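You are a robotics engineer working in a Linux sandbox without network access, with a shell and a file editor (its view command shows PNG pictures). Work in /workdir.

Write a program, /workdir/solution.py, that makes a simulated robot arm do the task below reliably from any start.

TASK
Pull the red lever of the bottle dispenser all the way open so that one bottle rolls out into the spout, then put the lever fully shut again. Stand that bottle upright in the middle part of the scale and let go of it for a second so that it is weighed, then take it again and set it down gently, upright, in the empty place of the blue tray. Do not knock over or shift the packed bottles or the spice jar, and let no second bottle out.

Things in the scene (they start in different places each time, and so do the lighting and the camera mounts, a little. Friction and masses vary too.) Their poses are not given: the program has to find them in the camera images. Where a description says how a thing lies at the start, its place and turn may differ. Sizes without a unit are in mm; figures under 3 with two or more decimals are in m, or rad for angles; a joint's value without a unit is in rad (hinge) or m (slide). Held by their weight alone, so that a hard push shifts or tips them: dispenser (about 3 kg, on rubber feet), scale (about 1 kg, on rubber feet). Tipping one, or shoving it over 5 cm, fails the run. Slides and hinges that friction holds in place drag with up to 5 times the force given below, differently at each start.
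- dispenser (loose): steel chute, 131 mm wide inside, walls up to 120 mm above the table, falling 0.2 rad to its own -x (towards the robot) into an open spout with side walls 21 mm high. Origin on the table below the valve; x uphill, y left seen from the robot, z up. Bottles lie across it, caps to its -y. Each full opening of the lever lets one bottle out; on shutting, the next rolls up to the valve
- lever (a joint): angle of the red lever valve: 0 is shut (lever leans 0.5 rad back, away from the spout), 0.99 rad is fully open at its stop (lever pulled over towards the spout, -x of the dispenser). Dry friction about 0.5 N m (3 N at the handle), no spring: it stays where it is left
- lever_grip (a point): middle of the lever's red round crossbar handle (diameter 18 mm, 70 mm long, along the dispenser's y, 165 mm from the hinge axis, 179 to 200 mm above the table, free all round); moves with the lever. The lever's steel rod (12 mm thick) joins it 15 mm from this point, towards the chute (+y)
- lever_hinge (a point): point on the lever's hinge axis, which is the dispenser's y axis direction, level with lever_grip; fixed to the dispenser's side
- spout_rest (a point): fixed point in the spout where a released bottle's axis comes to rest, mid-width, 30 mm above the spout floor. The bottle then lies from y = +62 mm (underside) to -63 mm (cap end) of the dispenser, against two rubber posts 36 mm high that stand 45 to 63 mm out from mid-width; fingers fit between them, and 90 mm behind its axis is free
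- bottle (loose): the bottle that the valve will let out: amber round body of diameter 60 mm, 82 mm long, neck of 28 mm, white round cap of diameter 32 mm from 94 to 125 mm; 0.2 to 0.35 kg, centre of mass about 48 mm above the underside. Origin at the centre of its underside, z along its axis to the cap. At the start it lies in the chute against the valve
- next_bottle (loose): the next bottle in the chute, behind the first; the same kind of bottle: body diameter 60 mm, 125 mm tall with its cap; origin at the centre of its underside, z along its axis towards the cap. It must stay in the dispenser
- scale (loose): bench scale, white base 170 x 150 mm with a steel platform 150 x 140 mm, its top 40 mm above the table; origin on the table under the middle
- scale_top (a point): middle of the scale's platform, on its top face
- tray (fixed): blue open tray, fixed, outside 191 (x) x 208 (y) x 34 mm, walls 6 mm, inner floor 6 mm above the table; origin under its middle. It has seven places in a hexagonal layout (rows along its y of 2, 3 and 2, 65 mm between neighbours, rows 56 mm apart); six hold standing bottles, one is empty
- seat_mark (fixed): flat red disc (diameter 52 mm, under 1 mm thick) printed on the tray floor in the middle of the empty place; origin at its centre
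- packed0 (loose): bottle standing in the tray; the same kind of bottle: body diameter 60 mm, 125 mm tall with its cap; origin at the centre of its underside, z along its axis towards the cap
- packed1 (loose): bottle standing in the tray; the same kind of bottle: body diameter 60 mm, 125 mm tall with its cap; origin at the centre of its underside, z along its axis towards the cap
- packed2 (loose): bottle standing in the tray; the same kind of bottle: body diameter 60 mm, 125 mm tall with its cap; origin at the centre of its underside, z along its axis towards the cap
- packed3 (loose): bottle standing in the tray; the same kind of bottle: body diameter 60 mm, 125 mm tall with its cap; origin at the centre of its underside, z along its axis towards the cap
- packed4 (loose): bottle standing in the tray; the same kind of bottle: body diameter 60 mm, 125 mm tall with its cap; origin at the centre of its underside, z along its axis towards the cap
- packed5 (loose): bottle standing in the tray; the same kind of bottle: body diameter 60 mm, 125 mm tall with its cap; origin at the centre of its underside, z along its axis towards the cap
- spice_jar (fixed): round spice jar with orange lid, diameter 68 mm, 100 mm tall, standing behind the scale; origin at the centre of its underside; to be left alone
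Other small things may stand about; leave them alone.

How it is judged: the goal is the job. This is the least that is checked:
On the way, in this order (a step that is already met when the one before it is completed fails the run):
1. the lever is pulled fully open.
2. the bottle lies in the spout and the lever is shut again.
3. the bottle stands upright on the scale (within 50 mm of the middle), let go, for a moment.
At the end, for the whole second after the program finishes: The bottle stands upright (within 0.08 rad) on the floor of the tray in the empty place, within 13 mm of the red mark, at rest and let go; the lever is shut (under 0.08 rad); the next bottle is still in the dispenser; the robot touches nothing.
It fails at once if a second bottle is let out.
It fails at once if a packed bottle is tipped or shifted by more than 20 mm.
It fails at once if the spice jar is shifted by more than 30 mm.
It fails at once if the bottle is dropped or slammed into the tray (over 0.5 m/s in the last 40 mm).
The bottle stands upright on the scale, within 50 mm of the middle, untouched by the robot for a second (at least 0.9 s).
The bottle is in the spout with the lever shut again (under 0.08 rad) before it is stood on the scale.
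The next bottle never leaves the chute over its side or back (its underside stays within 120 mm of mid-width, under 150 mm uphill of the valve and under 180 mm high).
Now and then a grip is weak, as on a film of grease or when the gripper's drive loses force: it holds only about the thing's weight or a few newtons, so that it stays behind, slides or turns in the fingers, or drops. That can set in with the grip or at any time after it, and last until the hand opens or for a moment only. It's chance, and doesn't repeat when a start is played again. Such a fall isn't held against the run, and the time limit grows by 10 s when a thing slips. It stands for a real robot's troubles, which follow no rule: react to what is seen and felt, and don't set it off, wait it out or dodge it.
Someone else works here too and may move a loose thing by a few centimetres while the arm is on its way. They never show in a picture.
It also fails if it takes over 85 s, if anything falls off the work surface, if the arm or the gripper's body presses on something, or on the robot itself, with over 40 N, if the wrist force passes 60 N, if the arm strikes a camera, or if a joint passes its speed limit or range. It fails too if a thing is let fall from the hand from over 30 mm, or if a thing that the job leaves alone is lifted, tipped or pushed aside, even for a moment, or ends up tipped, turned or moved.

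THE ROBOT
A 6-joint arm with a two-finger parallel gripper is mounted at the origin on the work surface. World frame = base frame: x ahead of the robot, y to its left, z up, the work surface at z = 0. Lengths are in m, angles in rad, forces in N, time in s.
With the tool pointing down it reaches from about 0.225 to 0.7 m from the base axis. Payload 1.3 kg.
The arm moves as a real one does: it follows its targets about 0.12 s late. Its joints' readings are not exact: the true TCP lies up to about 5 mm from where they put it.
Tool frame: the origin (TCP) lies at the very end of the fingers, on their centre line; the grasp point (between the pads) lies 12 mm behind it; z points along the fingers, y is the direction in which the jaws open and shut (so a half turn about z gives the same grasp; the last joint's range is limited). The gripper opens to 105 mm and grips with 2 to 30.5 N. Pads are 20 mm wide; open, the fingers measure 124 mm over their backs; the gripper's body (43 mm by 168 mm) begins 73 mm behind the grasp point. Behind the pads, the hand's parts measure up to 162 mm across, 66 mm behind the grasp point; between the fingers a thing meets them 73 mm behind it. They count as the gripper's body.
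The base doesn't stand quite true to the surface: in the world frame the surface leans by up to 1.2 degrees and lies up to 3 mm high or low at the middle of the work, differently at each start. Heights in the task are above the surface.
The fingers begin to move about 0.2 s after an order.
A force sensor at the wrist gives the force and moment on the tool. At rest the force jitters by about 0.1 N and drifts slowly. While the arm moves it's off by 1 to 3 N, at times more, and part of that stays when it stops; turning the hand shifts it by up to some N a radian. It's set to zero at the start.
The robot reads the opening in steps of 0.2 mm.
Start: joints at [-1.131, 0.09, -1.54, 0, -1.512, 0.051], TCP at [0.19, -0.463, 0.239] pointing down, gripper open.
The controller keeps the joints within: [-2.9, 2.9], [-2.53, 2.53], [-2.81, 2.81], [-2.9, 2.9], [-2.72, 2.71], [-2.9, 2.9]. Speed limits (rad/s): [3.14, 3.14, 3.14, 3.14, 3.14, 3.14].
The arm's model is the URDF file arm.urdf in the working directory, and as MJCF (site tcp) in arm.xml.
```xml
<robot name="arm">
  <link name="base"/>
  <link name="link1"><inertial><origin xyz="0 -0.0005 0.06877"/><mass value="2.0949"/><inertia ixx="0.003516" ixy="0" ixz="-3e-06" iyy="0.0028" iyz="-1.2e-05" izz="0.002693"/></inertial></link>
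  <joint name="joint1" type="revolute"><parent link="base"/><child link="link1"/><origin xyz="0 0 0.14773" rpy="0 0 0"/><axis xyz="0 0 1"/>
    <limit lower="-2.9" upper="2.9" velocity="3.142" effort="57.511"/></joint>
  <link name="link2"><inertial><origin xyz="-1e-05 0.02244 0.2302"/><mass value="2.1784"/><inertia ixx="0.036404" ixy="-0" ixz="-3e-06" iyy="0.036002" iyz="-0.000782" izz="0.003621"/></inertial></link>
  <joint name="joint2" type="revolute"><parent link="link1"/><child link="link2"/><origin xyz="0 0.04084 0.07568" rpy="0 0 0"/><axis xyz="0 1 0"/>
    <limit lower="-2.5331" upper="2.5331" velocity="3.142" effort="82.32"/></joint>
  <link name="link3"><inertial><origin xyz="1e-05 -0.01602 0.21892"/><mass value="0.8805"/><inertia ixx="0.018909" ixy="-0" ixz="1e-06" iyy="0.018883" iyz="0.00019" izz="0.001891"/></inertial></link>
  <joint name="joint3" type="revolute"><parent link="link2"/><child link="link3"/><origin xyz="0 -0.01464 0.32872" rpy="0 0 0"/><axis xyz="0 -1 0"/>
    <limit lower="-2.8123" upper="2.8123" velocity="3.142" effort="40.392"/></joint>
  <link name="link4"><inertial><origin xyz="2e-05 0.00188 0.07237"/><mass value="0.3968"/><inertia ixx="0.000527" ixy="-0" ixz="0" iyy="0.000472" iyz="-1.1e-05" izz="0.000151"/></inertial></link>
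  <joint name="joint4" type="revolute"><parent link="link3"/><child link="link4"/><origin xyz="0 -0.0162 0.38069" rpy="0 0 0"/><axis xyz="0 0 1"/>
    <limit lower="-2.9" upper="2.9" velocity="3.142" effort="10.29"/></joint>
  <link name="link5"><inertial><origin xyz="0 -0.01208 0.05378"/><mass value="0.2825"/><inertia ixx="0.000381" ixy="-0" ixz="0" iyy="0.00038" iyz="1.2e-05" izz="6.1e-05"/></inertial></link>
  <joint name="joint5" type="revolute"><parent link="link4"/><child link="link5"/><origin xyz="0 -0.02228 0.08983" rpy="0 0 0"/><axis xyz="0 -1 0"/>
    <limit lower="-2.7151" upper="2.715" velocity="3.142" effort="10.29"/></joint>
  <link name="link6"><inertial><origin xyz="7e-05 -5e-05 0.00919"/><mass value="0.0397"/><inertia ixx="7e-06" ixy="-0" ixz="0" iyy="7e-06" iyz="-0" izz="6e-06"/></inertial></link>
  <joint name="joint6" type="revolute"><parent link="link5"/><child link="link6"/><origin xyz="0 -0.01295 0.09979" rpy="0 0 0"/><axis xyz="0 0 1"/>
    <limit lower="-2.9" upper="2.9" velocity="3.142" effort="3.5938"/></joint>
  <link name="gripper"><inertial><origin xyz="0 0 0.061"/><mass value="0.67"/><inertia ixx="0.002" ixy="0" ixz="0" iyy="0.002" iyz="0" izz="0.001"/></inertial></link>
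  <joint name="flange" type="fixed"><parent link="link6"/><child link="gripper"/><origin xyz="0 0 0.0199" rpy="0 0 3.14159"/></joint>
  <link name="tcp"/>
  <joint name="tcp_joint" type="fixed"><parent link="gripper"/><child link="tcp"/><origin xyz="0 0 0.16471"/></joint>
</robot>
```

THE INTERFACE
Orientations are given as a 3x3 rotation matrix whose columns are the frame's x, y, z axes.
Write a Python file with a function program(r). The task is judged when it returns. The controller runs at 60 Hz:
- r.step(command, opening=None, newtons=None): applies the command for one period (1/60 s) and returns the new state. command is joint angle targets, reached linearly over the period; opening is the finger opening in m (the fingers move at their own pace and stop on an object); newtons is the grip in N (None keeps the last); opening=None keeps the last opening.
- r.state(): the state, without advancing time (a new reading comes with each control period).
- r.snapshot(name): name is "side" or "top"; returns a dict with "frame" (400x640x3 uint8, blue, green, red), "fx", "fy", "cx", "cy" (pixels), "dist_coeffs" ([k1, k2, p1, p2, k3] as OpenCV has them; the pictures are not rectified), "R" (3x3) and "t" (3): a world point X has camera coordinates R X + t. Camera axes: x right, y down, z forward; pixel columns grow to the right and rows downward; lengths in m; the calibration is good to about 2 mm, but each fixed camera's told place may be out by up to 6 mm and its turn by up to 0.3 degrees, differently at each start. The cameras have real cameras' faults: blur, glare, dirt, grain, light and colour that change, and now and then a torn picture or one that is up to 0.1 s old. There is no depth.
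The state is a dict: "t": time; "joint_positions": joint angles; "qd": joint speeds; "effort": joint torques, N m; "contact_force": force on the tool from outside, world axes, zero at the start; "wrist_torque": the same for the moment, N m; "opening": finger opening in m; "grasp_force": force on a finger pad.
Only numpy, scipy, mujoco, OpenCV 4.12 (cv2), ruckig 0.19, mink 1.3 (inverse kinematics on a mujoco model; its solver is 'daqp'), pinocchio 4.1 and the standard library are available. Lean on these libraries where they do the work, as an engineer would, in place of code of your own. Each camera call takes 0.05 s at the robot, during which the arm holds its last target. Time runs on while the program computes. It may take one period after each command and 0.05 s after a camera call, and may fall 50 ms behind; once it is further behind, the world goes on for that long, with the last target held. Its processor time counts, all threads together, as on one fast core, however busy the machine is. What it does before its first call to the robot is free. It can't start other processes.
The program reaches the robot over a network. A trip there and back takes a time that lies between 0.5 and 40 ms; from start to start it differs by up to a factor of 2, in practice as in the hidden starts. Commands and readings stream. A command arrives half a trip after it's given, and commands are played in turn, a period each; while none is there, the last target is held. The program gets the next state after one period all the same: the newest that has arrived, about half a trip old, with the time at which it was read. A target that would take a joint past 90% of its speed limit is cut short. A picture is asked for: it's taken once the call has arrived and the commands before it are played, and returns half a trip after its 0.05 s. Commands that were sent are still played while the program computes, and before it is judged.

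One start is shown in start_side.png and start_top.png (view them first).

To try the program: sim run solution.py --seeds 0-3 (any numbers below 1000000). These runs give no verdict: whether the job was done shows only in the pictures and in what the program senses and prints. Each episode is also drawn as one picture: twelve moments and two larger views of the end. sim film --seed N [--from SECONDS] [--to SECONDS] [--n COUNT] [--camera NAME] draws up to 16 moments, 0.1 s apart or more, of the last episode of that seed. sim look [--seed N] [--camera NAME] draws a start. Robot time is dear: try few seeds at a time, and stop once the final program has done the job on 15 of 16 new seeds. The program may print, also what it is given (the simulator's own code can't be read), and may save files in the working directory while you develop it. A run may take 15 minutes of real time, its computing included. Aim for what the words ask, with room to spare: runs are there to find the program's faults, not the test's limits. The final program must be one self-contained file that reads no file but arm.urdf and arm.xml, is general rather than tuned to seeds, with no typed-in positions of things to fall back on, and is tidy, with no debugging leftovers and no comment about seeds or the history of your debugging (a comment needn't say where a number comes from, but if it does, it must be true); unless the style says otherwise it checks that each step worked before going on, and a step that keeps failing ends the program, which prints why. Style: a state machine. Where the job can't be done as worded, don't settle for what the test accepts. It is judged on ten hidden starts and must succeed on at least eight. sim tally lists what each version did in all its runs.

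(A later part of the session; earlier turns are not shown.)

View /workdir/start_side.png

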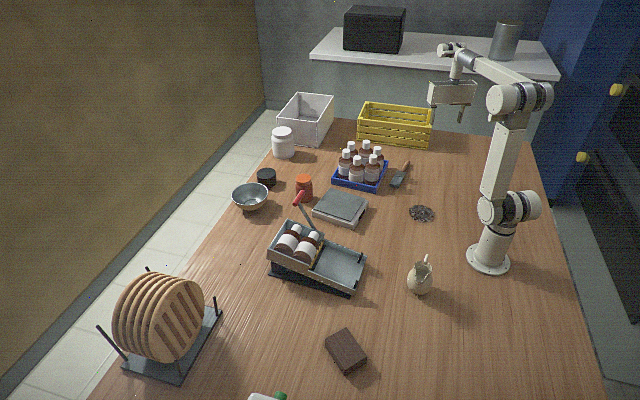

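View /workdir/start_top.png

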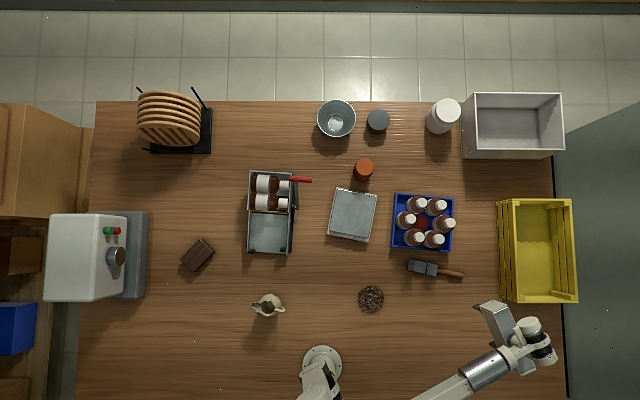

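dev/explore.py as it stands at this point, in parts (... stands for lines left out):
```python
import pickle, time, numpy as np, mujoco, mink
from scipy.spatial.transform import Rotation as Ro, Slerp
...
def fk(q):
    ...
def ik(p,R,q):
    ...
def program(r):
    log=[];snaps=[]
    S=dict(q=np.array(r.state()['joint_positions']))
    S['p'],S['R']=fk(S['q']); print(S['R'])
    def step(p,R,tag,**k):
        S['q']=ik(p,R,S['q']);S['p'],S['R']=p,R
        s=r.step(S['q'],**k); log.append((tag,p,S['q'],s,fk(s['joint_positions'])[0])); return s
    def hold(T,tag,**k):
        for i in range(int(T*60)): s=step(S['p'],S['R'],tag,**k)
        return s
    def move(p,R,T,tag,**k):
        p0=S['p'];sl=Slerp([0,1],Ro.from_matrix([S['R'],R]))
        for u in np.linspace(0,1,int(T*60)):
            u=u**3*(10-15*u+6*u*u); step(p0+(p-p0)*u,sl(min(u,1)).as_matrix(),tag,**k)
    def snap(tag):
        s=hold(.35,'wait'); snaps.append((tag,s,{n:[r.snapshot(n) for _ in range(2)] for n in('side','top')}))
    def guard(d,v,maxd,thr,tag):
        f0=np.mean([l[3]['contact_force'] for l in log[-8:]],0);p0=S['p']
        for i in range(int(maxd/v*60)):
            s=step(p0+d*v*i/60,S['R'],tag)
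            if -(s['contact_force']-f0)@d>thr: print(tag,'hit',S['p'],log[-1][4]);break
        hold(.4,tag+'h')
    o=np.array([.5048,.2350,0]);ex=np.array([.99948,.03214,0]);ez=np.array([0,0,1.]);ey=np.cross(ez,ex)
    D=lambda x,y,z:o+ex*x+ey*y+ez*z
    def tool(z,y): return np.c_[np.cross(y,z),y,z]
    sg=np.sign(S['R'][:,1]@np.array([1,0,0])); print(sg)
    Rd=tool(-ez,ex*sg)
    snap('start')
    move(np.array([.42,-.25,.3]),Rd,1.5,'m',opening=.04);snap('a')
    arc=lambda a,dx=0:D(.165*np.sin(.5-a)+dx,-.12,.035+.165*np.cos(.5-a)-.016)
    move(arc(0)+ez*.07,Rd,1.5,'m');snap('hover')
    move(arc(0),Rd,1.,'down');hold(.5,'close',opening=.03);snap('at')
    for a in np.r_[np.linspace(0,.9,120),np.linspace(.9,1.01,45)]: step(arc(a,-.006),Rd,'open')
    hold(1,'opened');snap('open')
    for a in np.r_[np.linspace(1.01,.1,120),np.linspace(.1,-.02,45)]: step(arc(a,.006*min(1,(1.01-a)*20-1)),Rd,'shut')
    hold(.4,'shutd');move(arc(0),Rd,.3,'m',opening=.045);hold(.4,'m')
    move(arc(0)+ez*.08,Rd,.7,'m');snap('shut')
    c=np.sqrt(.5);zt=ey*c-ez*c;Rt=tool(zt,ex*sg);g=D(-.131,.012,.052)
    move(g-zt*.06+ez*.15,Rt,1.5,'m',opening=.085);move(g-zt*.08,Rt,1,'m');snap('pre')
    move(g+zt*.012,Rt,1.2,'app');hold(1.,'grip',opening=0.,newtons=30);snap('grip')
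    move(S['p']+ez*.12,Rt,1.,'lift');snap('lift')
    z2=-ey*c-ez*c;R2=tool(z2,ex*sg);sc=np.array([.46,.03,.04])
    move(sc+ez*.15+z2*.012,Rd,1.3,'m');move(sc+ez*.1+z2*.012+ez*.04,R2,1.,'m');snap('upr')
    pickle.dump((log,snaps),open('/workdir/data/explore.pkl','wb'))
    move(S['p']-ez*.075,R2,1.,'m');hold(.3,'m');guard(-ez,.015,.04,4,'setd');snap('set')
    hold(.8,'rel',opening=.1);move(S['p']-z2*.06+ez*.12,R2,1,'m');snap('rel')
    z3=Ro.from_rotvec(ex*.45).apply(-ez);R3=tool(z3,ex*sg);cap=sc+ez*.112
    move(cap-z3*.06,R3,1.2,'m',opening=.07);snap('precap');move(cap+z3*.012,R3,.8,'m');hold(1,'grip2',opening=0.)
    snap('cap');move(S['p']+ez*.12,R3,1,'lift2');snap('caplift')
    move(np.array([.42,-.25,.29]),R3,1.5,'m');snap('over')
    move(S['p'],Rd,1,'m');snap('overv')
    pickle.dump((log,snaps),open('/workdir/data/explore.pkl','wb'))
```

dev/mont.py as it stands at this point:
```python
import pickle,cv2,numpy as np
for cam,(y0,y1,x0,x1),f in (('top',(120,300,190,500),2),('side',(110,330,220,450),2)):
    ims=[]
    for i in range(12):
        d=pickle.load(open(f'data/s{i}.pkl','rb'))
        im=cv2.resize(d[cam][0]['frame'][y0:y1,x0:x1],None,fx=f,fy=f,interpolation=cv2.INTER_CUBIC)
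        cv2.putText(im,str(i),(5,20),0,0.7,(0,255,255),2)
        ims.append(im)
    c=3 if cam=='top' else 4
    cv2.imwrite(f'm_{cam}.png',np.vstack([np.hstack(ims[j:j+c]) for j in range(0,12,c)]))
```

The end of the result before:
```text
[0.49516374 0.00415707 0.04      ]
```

```bash
cd /workdir; sed -i 's/np.array(\[.46,.03,.04\])/np.array([.495,.004,.04])/' dev/explore.py; time sim run dev/explore.py --seeds 10; ls pics data
```

```text
seed 10: ran (44.1 s)
  peaks (forces smoothed over 0.04 s; joint_speed as a share of its limit): {'wrist_N': 17.73, 'joint_speed': 0.6}
  printed:
    [[ 3.79065281e-01 -9.25369321e-01 -1.06431977e-03]
     [-9.25365845e-01 -3.79066775e-01  2.53637442e-03]
     [-2.75053134e-03  2.34336768e-05 -9.99996217e-01]]
    -1.0
    setd hit [ 0.49527272 -0.00448087  0.07776472] [ 0.49553784 -0.00437319  0.08045872]
seed 10 drawn, picture: /workdir/pics/film_13_10.png
1 run
data:
explore.pkl
s0.pkl
s1.pkl
s10.pkl
s11.pkl
s2.pkl
s3.pkl
s4.pkl
s5.pkl
s6.pkl
s7.pkl
s8.pkl
s9.pkl

pics:
film_13_10.png
look_1.png

real	1m10.199s
user	0m0.032s
sys	0m0.004s
```

View /workdir/pics/film_13_10.png

```bash
cd /workdir; python3 -c "import matplotlib" ; cat > dev/ex_view.py <<'E'
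import pickle,cv2,numpy as np
log,snaps=pickle.load(open('data/explore.pkl','rb'))
last=None
for i,(tag,p,q,s,pm) in enumerate(log):
    if tag!=last or (tag in('open','shut','opened','shutd') and i%8==0) or (tag in('setd','setdh','grip','grip2') and i%6==0):
        print(i,tag,round(s['t'],2),np.round(p*1000,1),np.round((pm-p)*1000,1),np.round(s['contact_force'],1),np.round(s['wrist_torque'],2),round(s['opening']*1000,1),round(s['grasp_force'],1))
    last=tag
for cam,(y0,y1,x0,x1) in (('top',(130,330,200,480)),('side',(90,320,240,480))):
    ims=[]
    for tag,s,d in snaps[1:]:
        im=cv2.resize(d[cam][0]['frame'][y0:y1,x0:x1],None,fx=2,fy=2,interpolation=cv2.INTER_CUBIC)
        cv2.putText(im,tag,(5,20),0,0.7,(0,255,255),2); ims.append(im)
    ims+= [ims[0]*0]*(16-len(ims))
    cv2.imwrite(f'm_{cam}.png',np.vstack([np.hstack(ims[j:j+4]) for j in range(0,16,4)]))
E
python3 dev/ex_view.py
```

View /workdir/m_top.png

View /workdir/m_side.png

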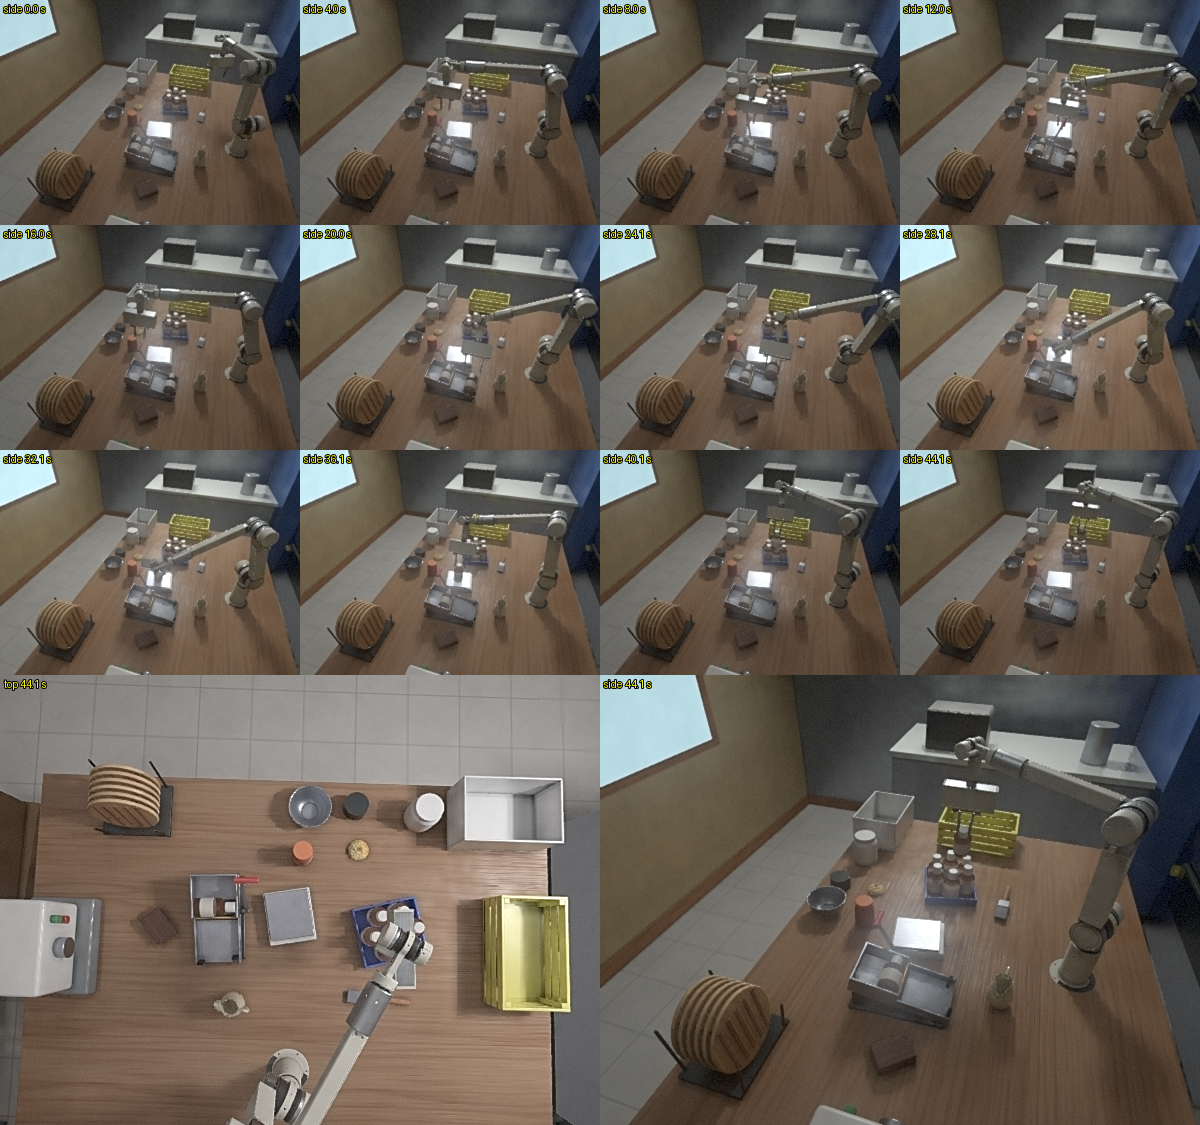

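```text
0 wait 0.01 [ 189.3 -462.1  237.2] [ 0. -0.  0.] [ 0.1  0.1 -0.1] [-0. -0.  0.] 105.1 0.0
21 m 0.64 [ 189.3 -462.1  237.2] [-0.  0. -0.] [ 0. -0.  0.] [-0.01 -0.    0.  ] 105.1 0.0
111 wait 2.14 [ 420. -250.  300.] [-2.5 -0.5 -0.3] [ 0.9  0.9 -0. ] [ 0.01 -0.02 -0.02] 40.0 0.0
132 m 2.77 [ 420. -250.  300.] [-0.1 -0.  -0. ] [ 0.1  0.6 -0. ] [-0.01  0.01 -0.02] 40.0 0.0
222 wait 4.28 [587.7 117.6 233.8] [-1.5 -1.3 -0.3] [0.2 1.4 0.1] [ 0.02 -0.01 -0.02] 40.0 0.0
243 down 4.9 [587.7 117.6 233.8] [-0.   0.  -0.1] [-0.1  0.4 -0.1] [-0.02  0.   -0.02] 40.0 0.0
303 close 5.9 [587.7 117.6 163.8] [-0.2 -0.1  0.8] [ 0.1  1.  -0.3] [-0.02  0.01 -0.02] 40.0 0.0
333 wait 6.4 [587.7 117.6 163.8] [0.2 0.  0.2] [ 0.4  0.8 -0.1] [-0.01  0.   -0.03] 30.0 0.0
354 open 7.03 [581.7 117.4 163.8] [ 6.   0.2 -0.1] [ 0.3  0.5 -0.1] [-0.02  0.01 -0.03] 30.0 0.0
360 open 7.13 [575.1 117.2 167.2] [ 9.6 -0.1 -5.7] [ 1.   0.5 -0.9] [-0.01 -0.02 -0.01] 30.0 0.0
368 open 7.27 [566.  116.9 171.4] [ 9.  -0.4 -8.3] [ 6.4 -0.1 -4.5] [ 0.04 -0.91 -0.  ] 30.0 3.0
376 open 7.4 [556.7 116.6 174.9] [ 9.6 -0.5 -7.2] [ 6.2  1.1 -3.9] [-0.04 -0.93 -0.01] 30.0 3.0
384 open 7.53 [547.1 116.3 177.9] [10.3 -0.6 -6. ] [ 6.4  0.3 -2.4] [-0.09 -1.   -0.02] 30.0 3.1
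392 open 7.67 [537.5 116.  180.3] [10.8 -0.7 -4.8] [ 7.5 -0.4 -2.5] [-0.13 -1.05 -0.03] 30.0 3.3
400 open 7.8 [527.6 115.7 182.1] [11.2 -0.8 -3.4] [ 7.3  0.  -1.5] [-0.16 -1.11 -0.03] 30.0 3.4
408 open 7.93 [517.7 115.4 183.3] [11.4 -0.9 -2.1] [ 7.2 -1.4 -0.5] [-0.19 -1.13 -0.04] 30.0 3.4
416 open 8.07 [507.8 115.  183.9] [11.9 -0.9 -0.7] [ 7.4 -1.4  0.1] [-0.25 -1.17 -0.03] 30.0 3.4
424 open 8.2 [497.8 114.7 183.9] [12.3 -1.   0.6] [ 6.6 -0.4  1.9] [-0.31 -1.2  -0.04] 30.0 3.5
432 open 8.33 [487.9 114.4 183.3] [12.7 -1.1  2.1] [ 6.7 -1.3  3.3] [-0.37 -1.19 -0.06] 30.0 3.4
440 open 8.47 [477.9 114.1 182.1] [13.1 -1.2  3.5] [ 7.  -2.   4.5] [-0.44 -1.18 -0.06] 30.0 3.2
448 open 8.6 [468.1 113.8 180.3] [13.4 -1.2  5. ] [ 6.  -2.5  6.8] [-0.53 -1.13 -0.07] 30.0 3.0
456 open 8.73 [458.4 113.4 178. ] [13.4 -0.9  5.9] [ 5.8 -0.8  5.3] [-0.26 -1.05 -0.04] 30.0 2.8
464 open 8.87 [448.9 113.1 175. ] [13.  -0.6  6.2] [ 4.8 -0.   5. ] [-0.15 -0.96 -0.03] 30.0 2.6
472 open 9.0 [439.6 112.8 171.5] [12.5 -0.4  6.5] [4.7 0.7 5.1] [-0.09 -0.89 -0.03] 30.0 2.4
480 open 9.13 [436.2 112.7 170. ] [ 6.8 -0.5  4.3] [4.7 0.4 4.2] [-0.09 -0.76 -0.02] 30.0 2.2
488 open 9.27 [433.2 112.6 168.6] [ 4.4 -0.3  2.5] [ 4.  -0.3  3.8] [-0.08 -0.72 -0.02] 30.0 2.0
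496 open 9.4 [430.2 112.5 167.2] [ 3.4 -0.1  1.6] [ 3.8 -0.2  3.8] [-0.09 -0.66 -0.03] 30.0 1.9
504 open 9.53 [427.2 112.4 165.7] [ 3.2 -0.1  1.6] [4.4 0.1 4.1] [-0.15 -0.74 -0.03] 30.0 2.0
512 open 9.67 [424.3 112.4 164.2] [ 3.  -0.1  1.7] [4.2 0.1 4.3] [-0.15 -0.72 -0.04] 30.0 2.0
519 opened 9.78 [422.2 112.3 163. ] [2.4 0.  1.3] [ 3.8 -0.5  4. ] [-0.13 -0.67 -0.03] 30.0 1.9
520 opened 9.8 [422.2 112.3 163. ] [2.  0.  1.1] [ 3.7 -0.6  4.1] [-0.12 -0.69 -0.03] 30.0 1.9
528 opened 9.93 [422.2 112.3 163. ] [1.4 0.1 0.7] [ 8.  -0.6  3.3] [-0.21 -1.37 -0.04] 30.0 4.0
536 opened 10.07 [422.2 112.3 163. ] [1.4 0.1 0.7] [ 8.1 -0.5  3.4] [-0.21 -1.35 -0.04] 30.0 3.9
544 opened 10.2 [422.2 112.3 163. ] [1.4 0.1 0.7] [ 8.  -0.5  3.2] [-0.21 -1.36 -0.05] 30.0 3.9
552 opened 10.33 [422.2 112.3 163. ] [1.4 0.1 0.7] [ 7.9 -0.6  3.3] [-0.2  -1.36 -0.04] 30.0 3.9
560 opened 10.47 [422.2 112.3 163. ] [1.4 0.1 0.7] [ 7.9 -0.6  3.5] [-0.21 -1.35 -0.04] 30.0 3.9
568 opened 10.6 [422.2 112.3 163. ] [1.4 0.1 0.7] [ 8.  -0.4  3.4] [-0.21 -1.36 -0.04] 30.0 3.9
576 opened 10.73 [422.2 112.3 163. ] [1.4 0.1 0.7] [ 8.  -0.5  3.3] [-0.2  -1.35 -0.04] 30.0 3.9
579 wait 10.78 [422.2 112.3 163. ] [1.4 0.1 0.7] [ 8.1 -0.6  3.3] [-0.2  -1.36 -0.04] 30.0 3.9
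600 shut 11.42 [422.2 112.3 163. ] [1.4 0.1 0.7] [ 8.1 -0.6  3.4] [-0.21 -1.34 -0.04] 30.0 3.9
608 shut 11.55 [438.4 112.8 167.7] [-14.7  -0.3  -3.9] [ 1.  -0.1  1.3] [-0.17 -0.16 -0.03] 30.0 0.5
616 shut 11.68 [452.3 113.3 171.8] [-18.1   0.6  -6.8] [-0.8  0.3 -0.6] [-0.01  0.01 -0.02] 30.0 0.0
624 shut 11.82 [461.8 113.6 175.3] [-18.2   0.7  -6.2] [-13.8  -2.2  10.4] [-0.58  2.58  0.03] 30.2 7.3
632 shut 11.95 [471.4 113.9 178.2] [-17.    0.8  -4.1] [-12.4  -3.3  11.6] [-0.63  2.39  0.01] 30.2 6.6
640 shut 12.08 [481.2 114.2 180.6] [-16.4   0.9  -2.4] [-11.7  -2.3  12.1] [-0.63  2.26  0.02] 30.2 6.2
648 shut 12.22 [491.2 114.5 182.3] [-15.7   1.   -0.8] [-10.2  -4.   13.1] [-0.63  2.1   0.04] 30.2 5.6
656 shut 12.35 [501.2 114.8 183.4] [-15.3   1.3  -0.1] [-8.6 -1.6 10.6] [-0.37  1.8   0.01] 30.0 4.8
664 shut 12.48 [511.3 115.1 184. ] [-15.3   1.7   0.2] [-8.8 -0.9  9.3] [-0.26  1.59 -0.01] 30.0 4.3
672 shut 12.62 [521.3 115.5 183.9] [-15.2   1.9   0.6] [-7.8 -0.4  8.6] [-0.17  1.43 -0.01] 30.0 3.9
680 shut 12.75 [531.4 115.8 183.1] [-15.1   2.1   1. ] [-6.4 -0.3  8.1] [-0.12  1.3  -0.01] 30.0 3.5
688 shut 12.88 [541.4 116.1 181.8] [-15.    2.2   1.5] [-5.6 -0.1  7.2] [-0.09  1.19 -0.02] 30.0 3.2
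696 shut 13.02 [551.3 116.4 179.9] [-14.8   2.3   1.9] [-5.2  0.6  6.3] [-0.06  1.09 -0.02] 30.0 2.9
704 shut 13.15 [561.1 116.7 177.3] [-14.6   2.4   2.4] [-5.8  0.7  5.8] [-0.05  1.01 -0.02] 30.0 2.7
712 shut 13.28 [570.7 117.1 174.2] [-14.4   2.5   2.9] [-4.6  0.4  5.3] [-0.03  0.94 -0.02] 30.0 2.5
720 shut 13.42 [578.9 117.3 171. ] [-13.    2.6   2.9] [-4.7  0.1  5.6] [-0.03  0.88 -0.02] 30.0 2.4
728 shut 13.55 [582.2 117.4 169.5] [-8.6  2.7  0.8] [-3.8  1.4  4.7] [ 0.13  0.81 -0.04] 30.0 2.2
736 shut 13.68 [585.4 117.5 168. ] [-7.   2.8  0.5] [-4.6  3.5  3.5] [ 0.48  0.79 -0.06] 30.0 2.1
744 shut 13.82 [588.7 117.6 166.4] [-6.6  2.8  0.6] [-4.1  3.   3.5] [ 0.49  0.75 -0.06] 30.0 2.0
752 shut 13.95 [591.9 117.7 164.8] [-6.3  2.8  0.8] [-4.6  4.1  3.5] [ 0.55  0.82 -0.08] 30.0 2.2
760 shut 14.08 [595.  117.8 163.1] [-6.2  2.8  0.9] [-4.1  3.2  3.3] [ 0.49  0.75 -0.07] 30.0 2.1
765 shutd 14.17 [596.6 117.9 162.2] [-5.8  2.7  0.8] [-4.3  3.2  3.7] [ 0.5   0.81 -0.07] 30.0 2.2
768 shutd 14.22 [596.6 117.9 162.2] [-4.6  2.8  0.2] [-4.2  3.3  3.4] [ 0.46  0.79 -0.06] 30.0 2.1
776 shutd 14.35 [596.6 117.9 162.2] [-3.9  2.7 -0.3] [-10.1   2.8   7.1] [ 0.34  1.81 -0.06] 30.0 5.0
784 shutd 14.48 [596.6 117.9 162.2] [-3.9  2.7 -0.3] [-10.1   2.9   6.9] [ 0.34  1.79 -0.07] 30.0 5.0
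789 m 14.57 [596.6 117.9 162.2] [-3.9  2.7 -0.3] [-10.    3.    7.1] [ 0.35  1.8  -0.06] 30.0 5.0
873 wait 15.97 [587.7 117.6 243.8] [ 0.2 -0.1 -3.6] [0.2 0.4 1.2] [-0.01  0.01 -0.02] 45.0 0.0
894 m 16.6 [587.7 117.6 243.8] [-0.1 -0.1  0.5] [ 0.4  0.7 -0.3] [-0.02 -0.   -0.02] 45.0 0.0
1044 wait 19.1 [375.3 186.2 108.6] [-0.5  0.2  3. ] [-0.3  1.3  0.6] [-0.41  0.02 -0.03] 85.0 0.0
1065 app 19.73 [375.3 186.2 108.6] [0.  0.  0.1] [0.4 1.1 1. ] [-0.38  0.03 -0.02] 85.0 0.0
1137 grip 20.93 [373.2 251.3  43.5] [-0.9 -0.8 -0.1] [-0.5 -1.   3. ] [-0.39  0.01 -0.04] 85.0 1.1
1140 grip 20.98 [373.2 251.3  43.5] [-0.8 -0.7 -0.3] [-1.4 -3.1  5. ] [-0.42  0.08  0.02] 85.0 2.1
1146 grip 21.07 [373.2 251.3  43.5] [-0.7 -0.6 -0.3] [-2.5 -3.2  5. ] [-0.44  0.19  0.12] 85.0 2.2
1152 grip 21.18 [373.2 251.3  43.5] [ 0.1 -0.4 -0.1] [1.3 1.1 2. ] [-0.28 -0.09 -0.11] 80.0 0.2
1158 grip 21.27 [373.2 251.3  43.5] [-0.9  0.1 -0.8] [-3.6  0.3  1.7] [-0.35  0.34  0.3 ] 60.3 0.8
1164 grip 21.38 [373.2 251.3  43.5] [-0.6  0.2 -0.7] [-0.7  0.1  2.2] [-0.31  0.12  0.08] 59.4 30.0
1170 grip 21.48 [373.2 251.3  43.5] [-0.6  0.2 -0.7] [-0.6  0.2  2.2] [-0.31  0.12  0.07] 59.4 30.0
1176 grip 21.57 [373.2 251.3  43.5] [-0.6  0.2 -0.7] [-0.7  0.2  2.2] [-0.3   0.12  0.08] 59.4 30.0
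1182 grip 21.68 [373.2 251.3  43.5] [-0.6  0.2 -0.7] [-1.1  0.5  1.5] [-0.35  0.18  0.12] 59.4 30.0
1188 grip 21.77 [373.2 251.3  43.5] [-0.5  0.2 -0.7] [-0.5  0.7  0.3] [-0.47  0.11  0.07] 59.4 30.0
1194 grip 21.88 [373.2 251.3  43.5] [-0.5  0.2 -0.7] [-0.2  1.  -0.6] [-0.57  0.06  0.03] 59.4 30.0
1197 wait 21.93 [373.2 251.3  43.5] [-0.5  0.2 -0.7] [-0.7  0.7 -0.2] [-0.5   0.1   0.06] 59.4 30.0
1218 lift 22.56 [373.2 251.3  43.5] [-0.1  0.3 -0.6] [ 0.   0.9 -1.3] [-0.65  0.04  0.01] 59.4 30.0
1278 wait 23.56 [373.2 251.3 163.5] [ 0.3  0.2 -2.6] [ 0.3  1.4 -0.9] [-0.66  0.01 -0.03] 59.4 30.0
1299 m 24.19 [373.2 251.3 163.5] [-0.1  0.  -0.1] [ 0.2  1.2 -1.9] [-0.71  0.01 -0.02] 59.4 30.0
1437 wait 26.49 [495.3  -4.5 171.5] [1.9 0.9 1.7] [ 0.1 -0.7 -3.4] [0.64 0.02 0.01] 59.4 30.0
1458 m 27.12 [495.3  -4.5 171.5] [ 0.1 -0.   0.1] [ 0.  -0.9 -3.2] [0.64 0.02 0.01] 59.4 30.0
1536 setd 28.43 [495.3  -4.5  96.5] [0.1 0.2 0. ] [ 0.3 -0.9 -2.9] [0.63 0.02 0.01] 59.4 30.0
1542 setd 28.52 [495.3  -4.5  95. ] [0.1 0.3 1.5] [ 0.3 -0.7 -2.9] [ 0.64  0.03 -0.  ] 59.4 30.0
1548 setd 28.62 [495.3  -4.5  93.5] [0.3 0.4 2.3] [ 0.6 -0.6 -2.9] [0.62 0.02 0.01] 59.4 30.0
1554 setd 28.73 [495.3  -4.5  92. ] [0.1 0.3 2.1] [ 0.1 -0.7 -3. ] [0.63 0.02 0.  ] 59.4 30.0
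1560 setd 28.82 [495.3  -4.5  90.5] [0.  0.3 1.9] [ 0.2 -0.9 -2.7] [0.64 0.03 0.01] 59.4 30.0
1566 setd 28.93 [495.3  -4.5  89. ] [0.  0.3 1.9] [ 0.3 -0.9 -2.9] [0.63 0.02 0.  ] 59.4 30.0
1572 setd 29.02 [495.3  -4.5  87.5] [0.  0.3 1.9] [ 0.6 -0.7 -3.4] [0.63 0.02 0.  ] 59.4 30.0
1578 setd 29.12 [495.3  -4.5  86. ] [0.  0.3 1.8] [ 0.4 -0.7 -3.5] [0.63 0.02 0.02] 59.4 30.0
1584 setd 29.23 [495.3  -4.5  84.5] [0.  0.3 1.8] [-0.1 -0.9 -3.3] [0.63 0.02 0.02] 59.4 30.0
1590 setd 29.32 [495.3  -4.5  83. ] [0.  0.3 1.8] [-0.1 -0.8 -3.2] [0.63 0.03 0.01] 59.4 30.0
1596 setd 29.43 [495.3  -4.5  81.5] [0.  0.3 1.8] [ 0.8 -0.6 -2.8] [0.63 0.03 0.01] 59.4 30.0
1602 setd 29.52 [495.3  -4.5  80. ] [0.  0.3 1.8] [ 0.3 -0.9 -2.9] [0.63 0.02 0.01] 59.4 30.0
1608 setd 29.62 [495.3  -4.5  78.5] [0.  0.3 2. ] [-0.2 -0.6 -0.8] [ 0.37  0.14 -0.05] 59.4 30.0
1612 setdh 29.69 [495.3  -4.5  77.8] [0.3 0.1 2.7] [-0.7 -0.3  2.3] [ 0.06  0.26 -0.08] 59.4 30.0
1614 setdh 29.73 [495.3  -4.5  77.8] [0.5 0.  2.7] [-0.9 -0.5  3.9] [-0.15  0.34 -0.11] 59.4 30.0
1620 setdh 29.82 [495.3  -4.5  77.8] [ 0.7 -0.1  2.6] [-1.4 -0.3  6.8] [-0.44  0.47 -0.16] 59.4 30.0
1626 setdh 29.93 [495.3  -4.5  77.8] [ 0.8 -0.1  2.6] [-1.4 -0.5  6.7] [-0.47  0.48 -0.17] 59.4 30.0
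1632 setdh 30.02 [495.3  -4.5  77.8] [ 0.8 -0.1  2.6] [-1.4 -0.5  6.8] [-0.47  0.48 -0.18] 59.4 30.0
1636 wait 30.09 [495.3  -4.5  77.8] [ 0.8 -0.1  2.6] [-1.5 -0.4  6.7] [-0.47  0.48 -0.17] 59.4 30.0
1657 rel 30.73 [495.3  -4.5  77.8] [ 0.8 -0.1  2.6] [-1.4 -0.5  7. ] [-0.46  0.48 -0.17] 59.4 30.0
1705 m 31.52 [495.3  -4.5  77.8] [ 0.1 -0.  -0.1] [ 0.1 -0.9 -0.4] [0.33 0.   0.01] 99.9 0.0
1765 wait 32.52 [493.9  37.9 240.2] [ 0.  -1.7 -4.9] [ 0.4 -0.4  0.2] [ 0.31 -0.    0.01] 99.9 0.0
1786 m 33.15 [493.9  37.9 240.2] [-0.1 -0.  -0.2] [ 0.  -0.9 -0.5] [0.33 0.01 0.01] 99.9 0.0
1858 wait 34.35 [495.8 -22.1 206. ] [0.  0.3 3.6] [-0.1  0.8  0.6] [-0.26  0.02 -0.04] 70.1 0.0
1879 m 34.98 [495.8 -22.1 206. ] [0.  0.2 0.1] [0.2 0.9 0.8] [-0.24  0.01 -0.03] 70.1 0.0
1927 grip2 35.78 [494.8   9.2 141.2] [-0.2 -1.3  1.9] [ 0.6  0.9 -0.3] [-0.23  0.02 -0.03] 70.1 0.0
1932 grip2 35.87 [494.8   9.2 141.2] [-0.1 -0.4  0.4] [0.4 0.8 0.4] [-0.23  0.02 -0.01] 70.1 0.0
1938 grip2 35.97 [494.8   9.2 141.2] [ 0.3 -0.3  0.3] [0.  0.8 0.8] [-0.23  0.02 -0.02] 70.1 0.0
1944 grip2 36.07 [494.8   9.2 141.2] [ 0.3 -0.2  0.3] [0.1 0.9 0.9] [-0.23  0.02 -0.02] 59.3 0.0
1950 grip2 36.17 [494.8   9.2 141.2] [ 0.4 -0.2  0.3] [0.3 0.4 2. ] [-0.14 -0.24 -0.16] 37.8 1.4
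1956 grip2 36.27 [494.8   9.2 141.2] [ 0.6 -0.   0.4] [-0.3  0.6  3. ] [-0.07  0.21  0.  ] 31.0 30.0
1962 grip2 36.37 [494.8   9.2 141.2] [ 0.6 -0.   0.4] [0.  0.5 3.1] [-0.08  0.22  0.  ] 31.0 30.0
1968 grip2 36.47 [494.8   9.2 141.2] [ 0.6 -0.   0.4] [-0.3  0.5  3. ] [-0.08  0.21  0.01] 31.0 30.0
1974 grip2 36.57 [494.8   9.2 141.2] [ 0.6 -0.   0.4] [0.1 0.5 3.6] [-0.03  0.18 -0.01] 31.0 30.0
1980 grip2 36.67 [494.8   9.2 141.2] [0.6 0.  0.4] [0.3 0.6 4.1] [-0.02  0.16 -0.01] 31.0 30.0
1986 grip2 36.77 [494.8   9.2 141.2] [0.6 0.1 0.4] [0.4 0.2 4.5] [-0.02  0.15 -0.03] 31.0 30.0
1987 wait 36.78 [494.8   9.2 141.2] [0.6 0.1 0.4] [0.3 0.3 4.5] [-0.02  0.15 -0.02] 31.0 30.0
2008 lift2 37.42 [494.8   9.2 141.2] [0.5 0.2 0.4] [1.1 0.2 5.8] [ 0.09 -0.03 -0.1 ] 31.0 30.0
2068 wait 38.42 [494.8   9.2 261.2] [-0.6  0.2 -4.2] [ 0.4  0.8 -1.4] [-0.42 -0.   -0.02] 31.0 30.0
2089 m 39.05 [494.8   9.2 261.2] [-0.1  0.1 -0.2] [ 0.2  0.9 -2.3] [-0.45  0.02 -0.02] 31.0 30.0
2179 wait 40.55 [ 420. -250.  290.] [0.3 1.5 1.4] [ 0.4  0.7 -2. ] [-0.49  0.04 -0.02] 31.0 30.0
2200 m 41.18 [ 420. -250.  290.] [0.1 0.1 0. ] [ 0.1  0.9 -1.9] [-0.45  0.02 -0.02] 31.0 30.0
2260 wait 42.18 [ 420. -250.  290.] [ 0.2 -0.2 -0.3] [ 0.1  0.4 -2.8] [ 0.04  0.01 -0.01] 31.0 30.0
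Traceback (most recent call last):
  File "<string>", line 1, in <module>
    import matplotlib
ModuleNotFoundError: No module named 'matplotlib'
```

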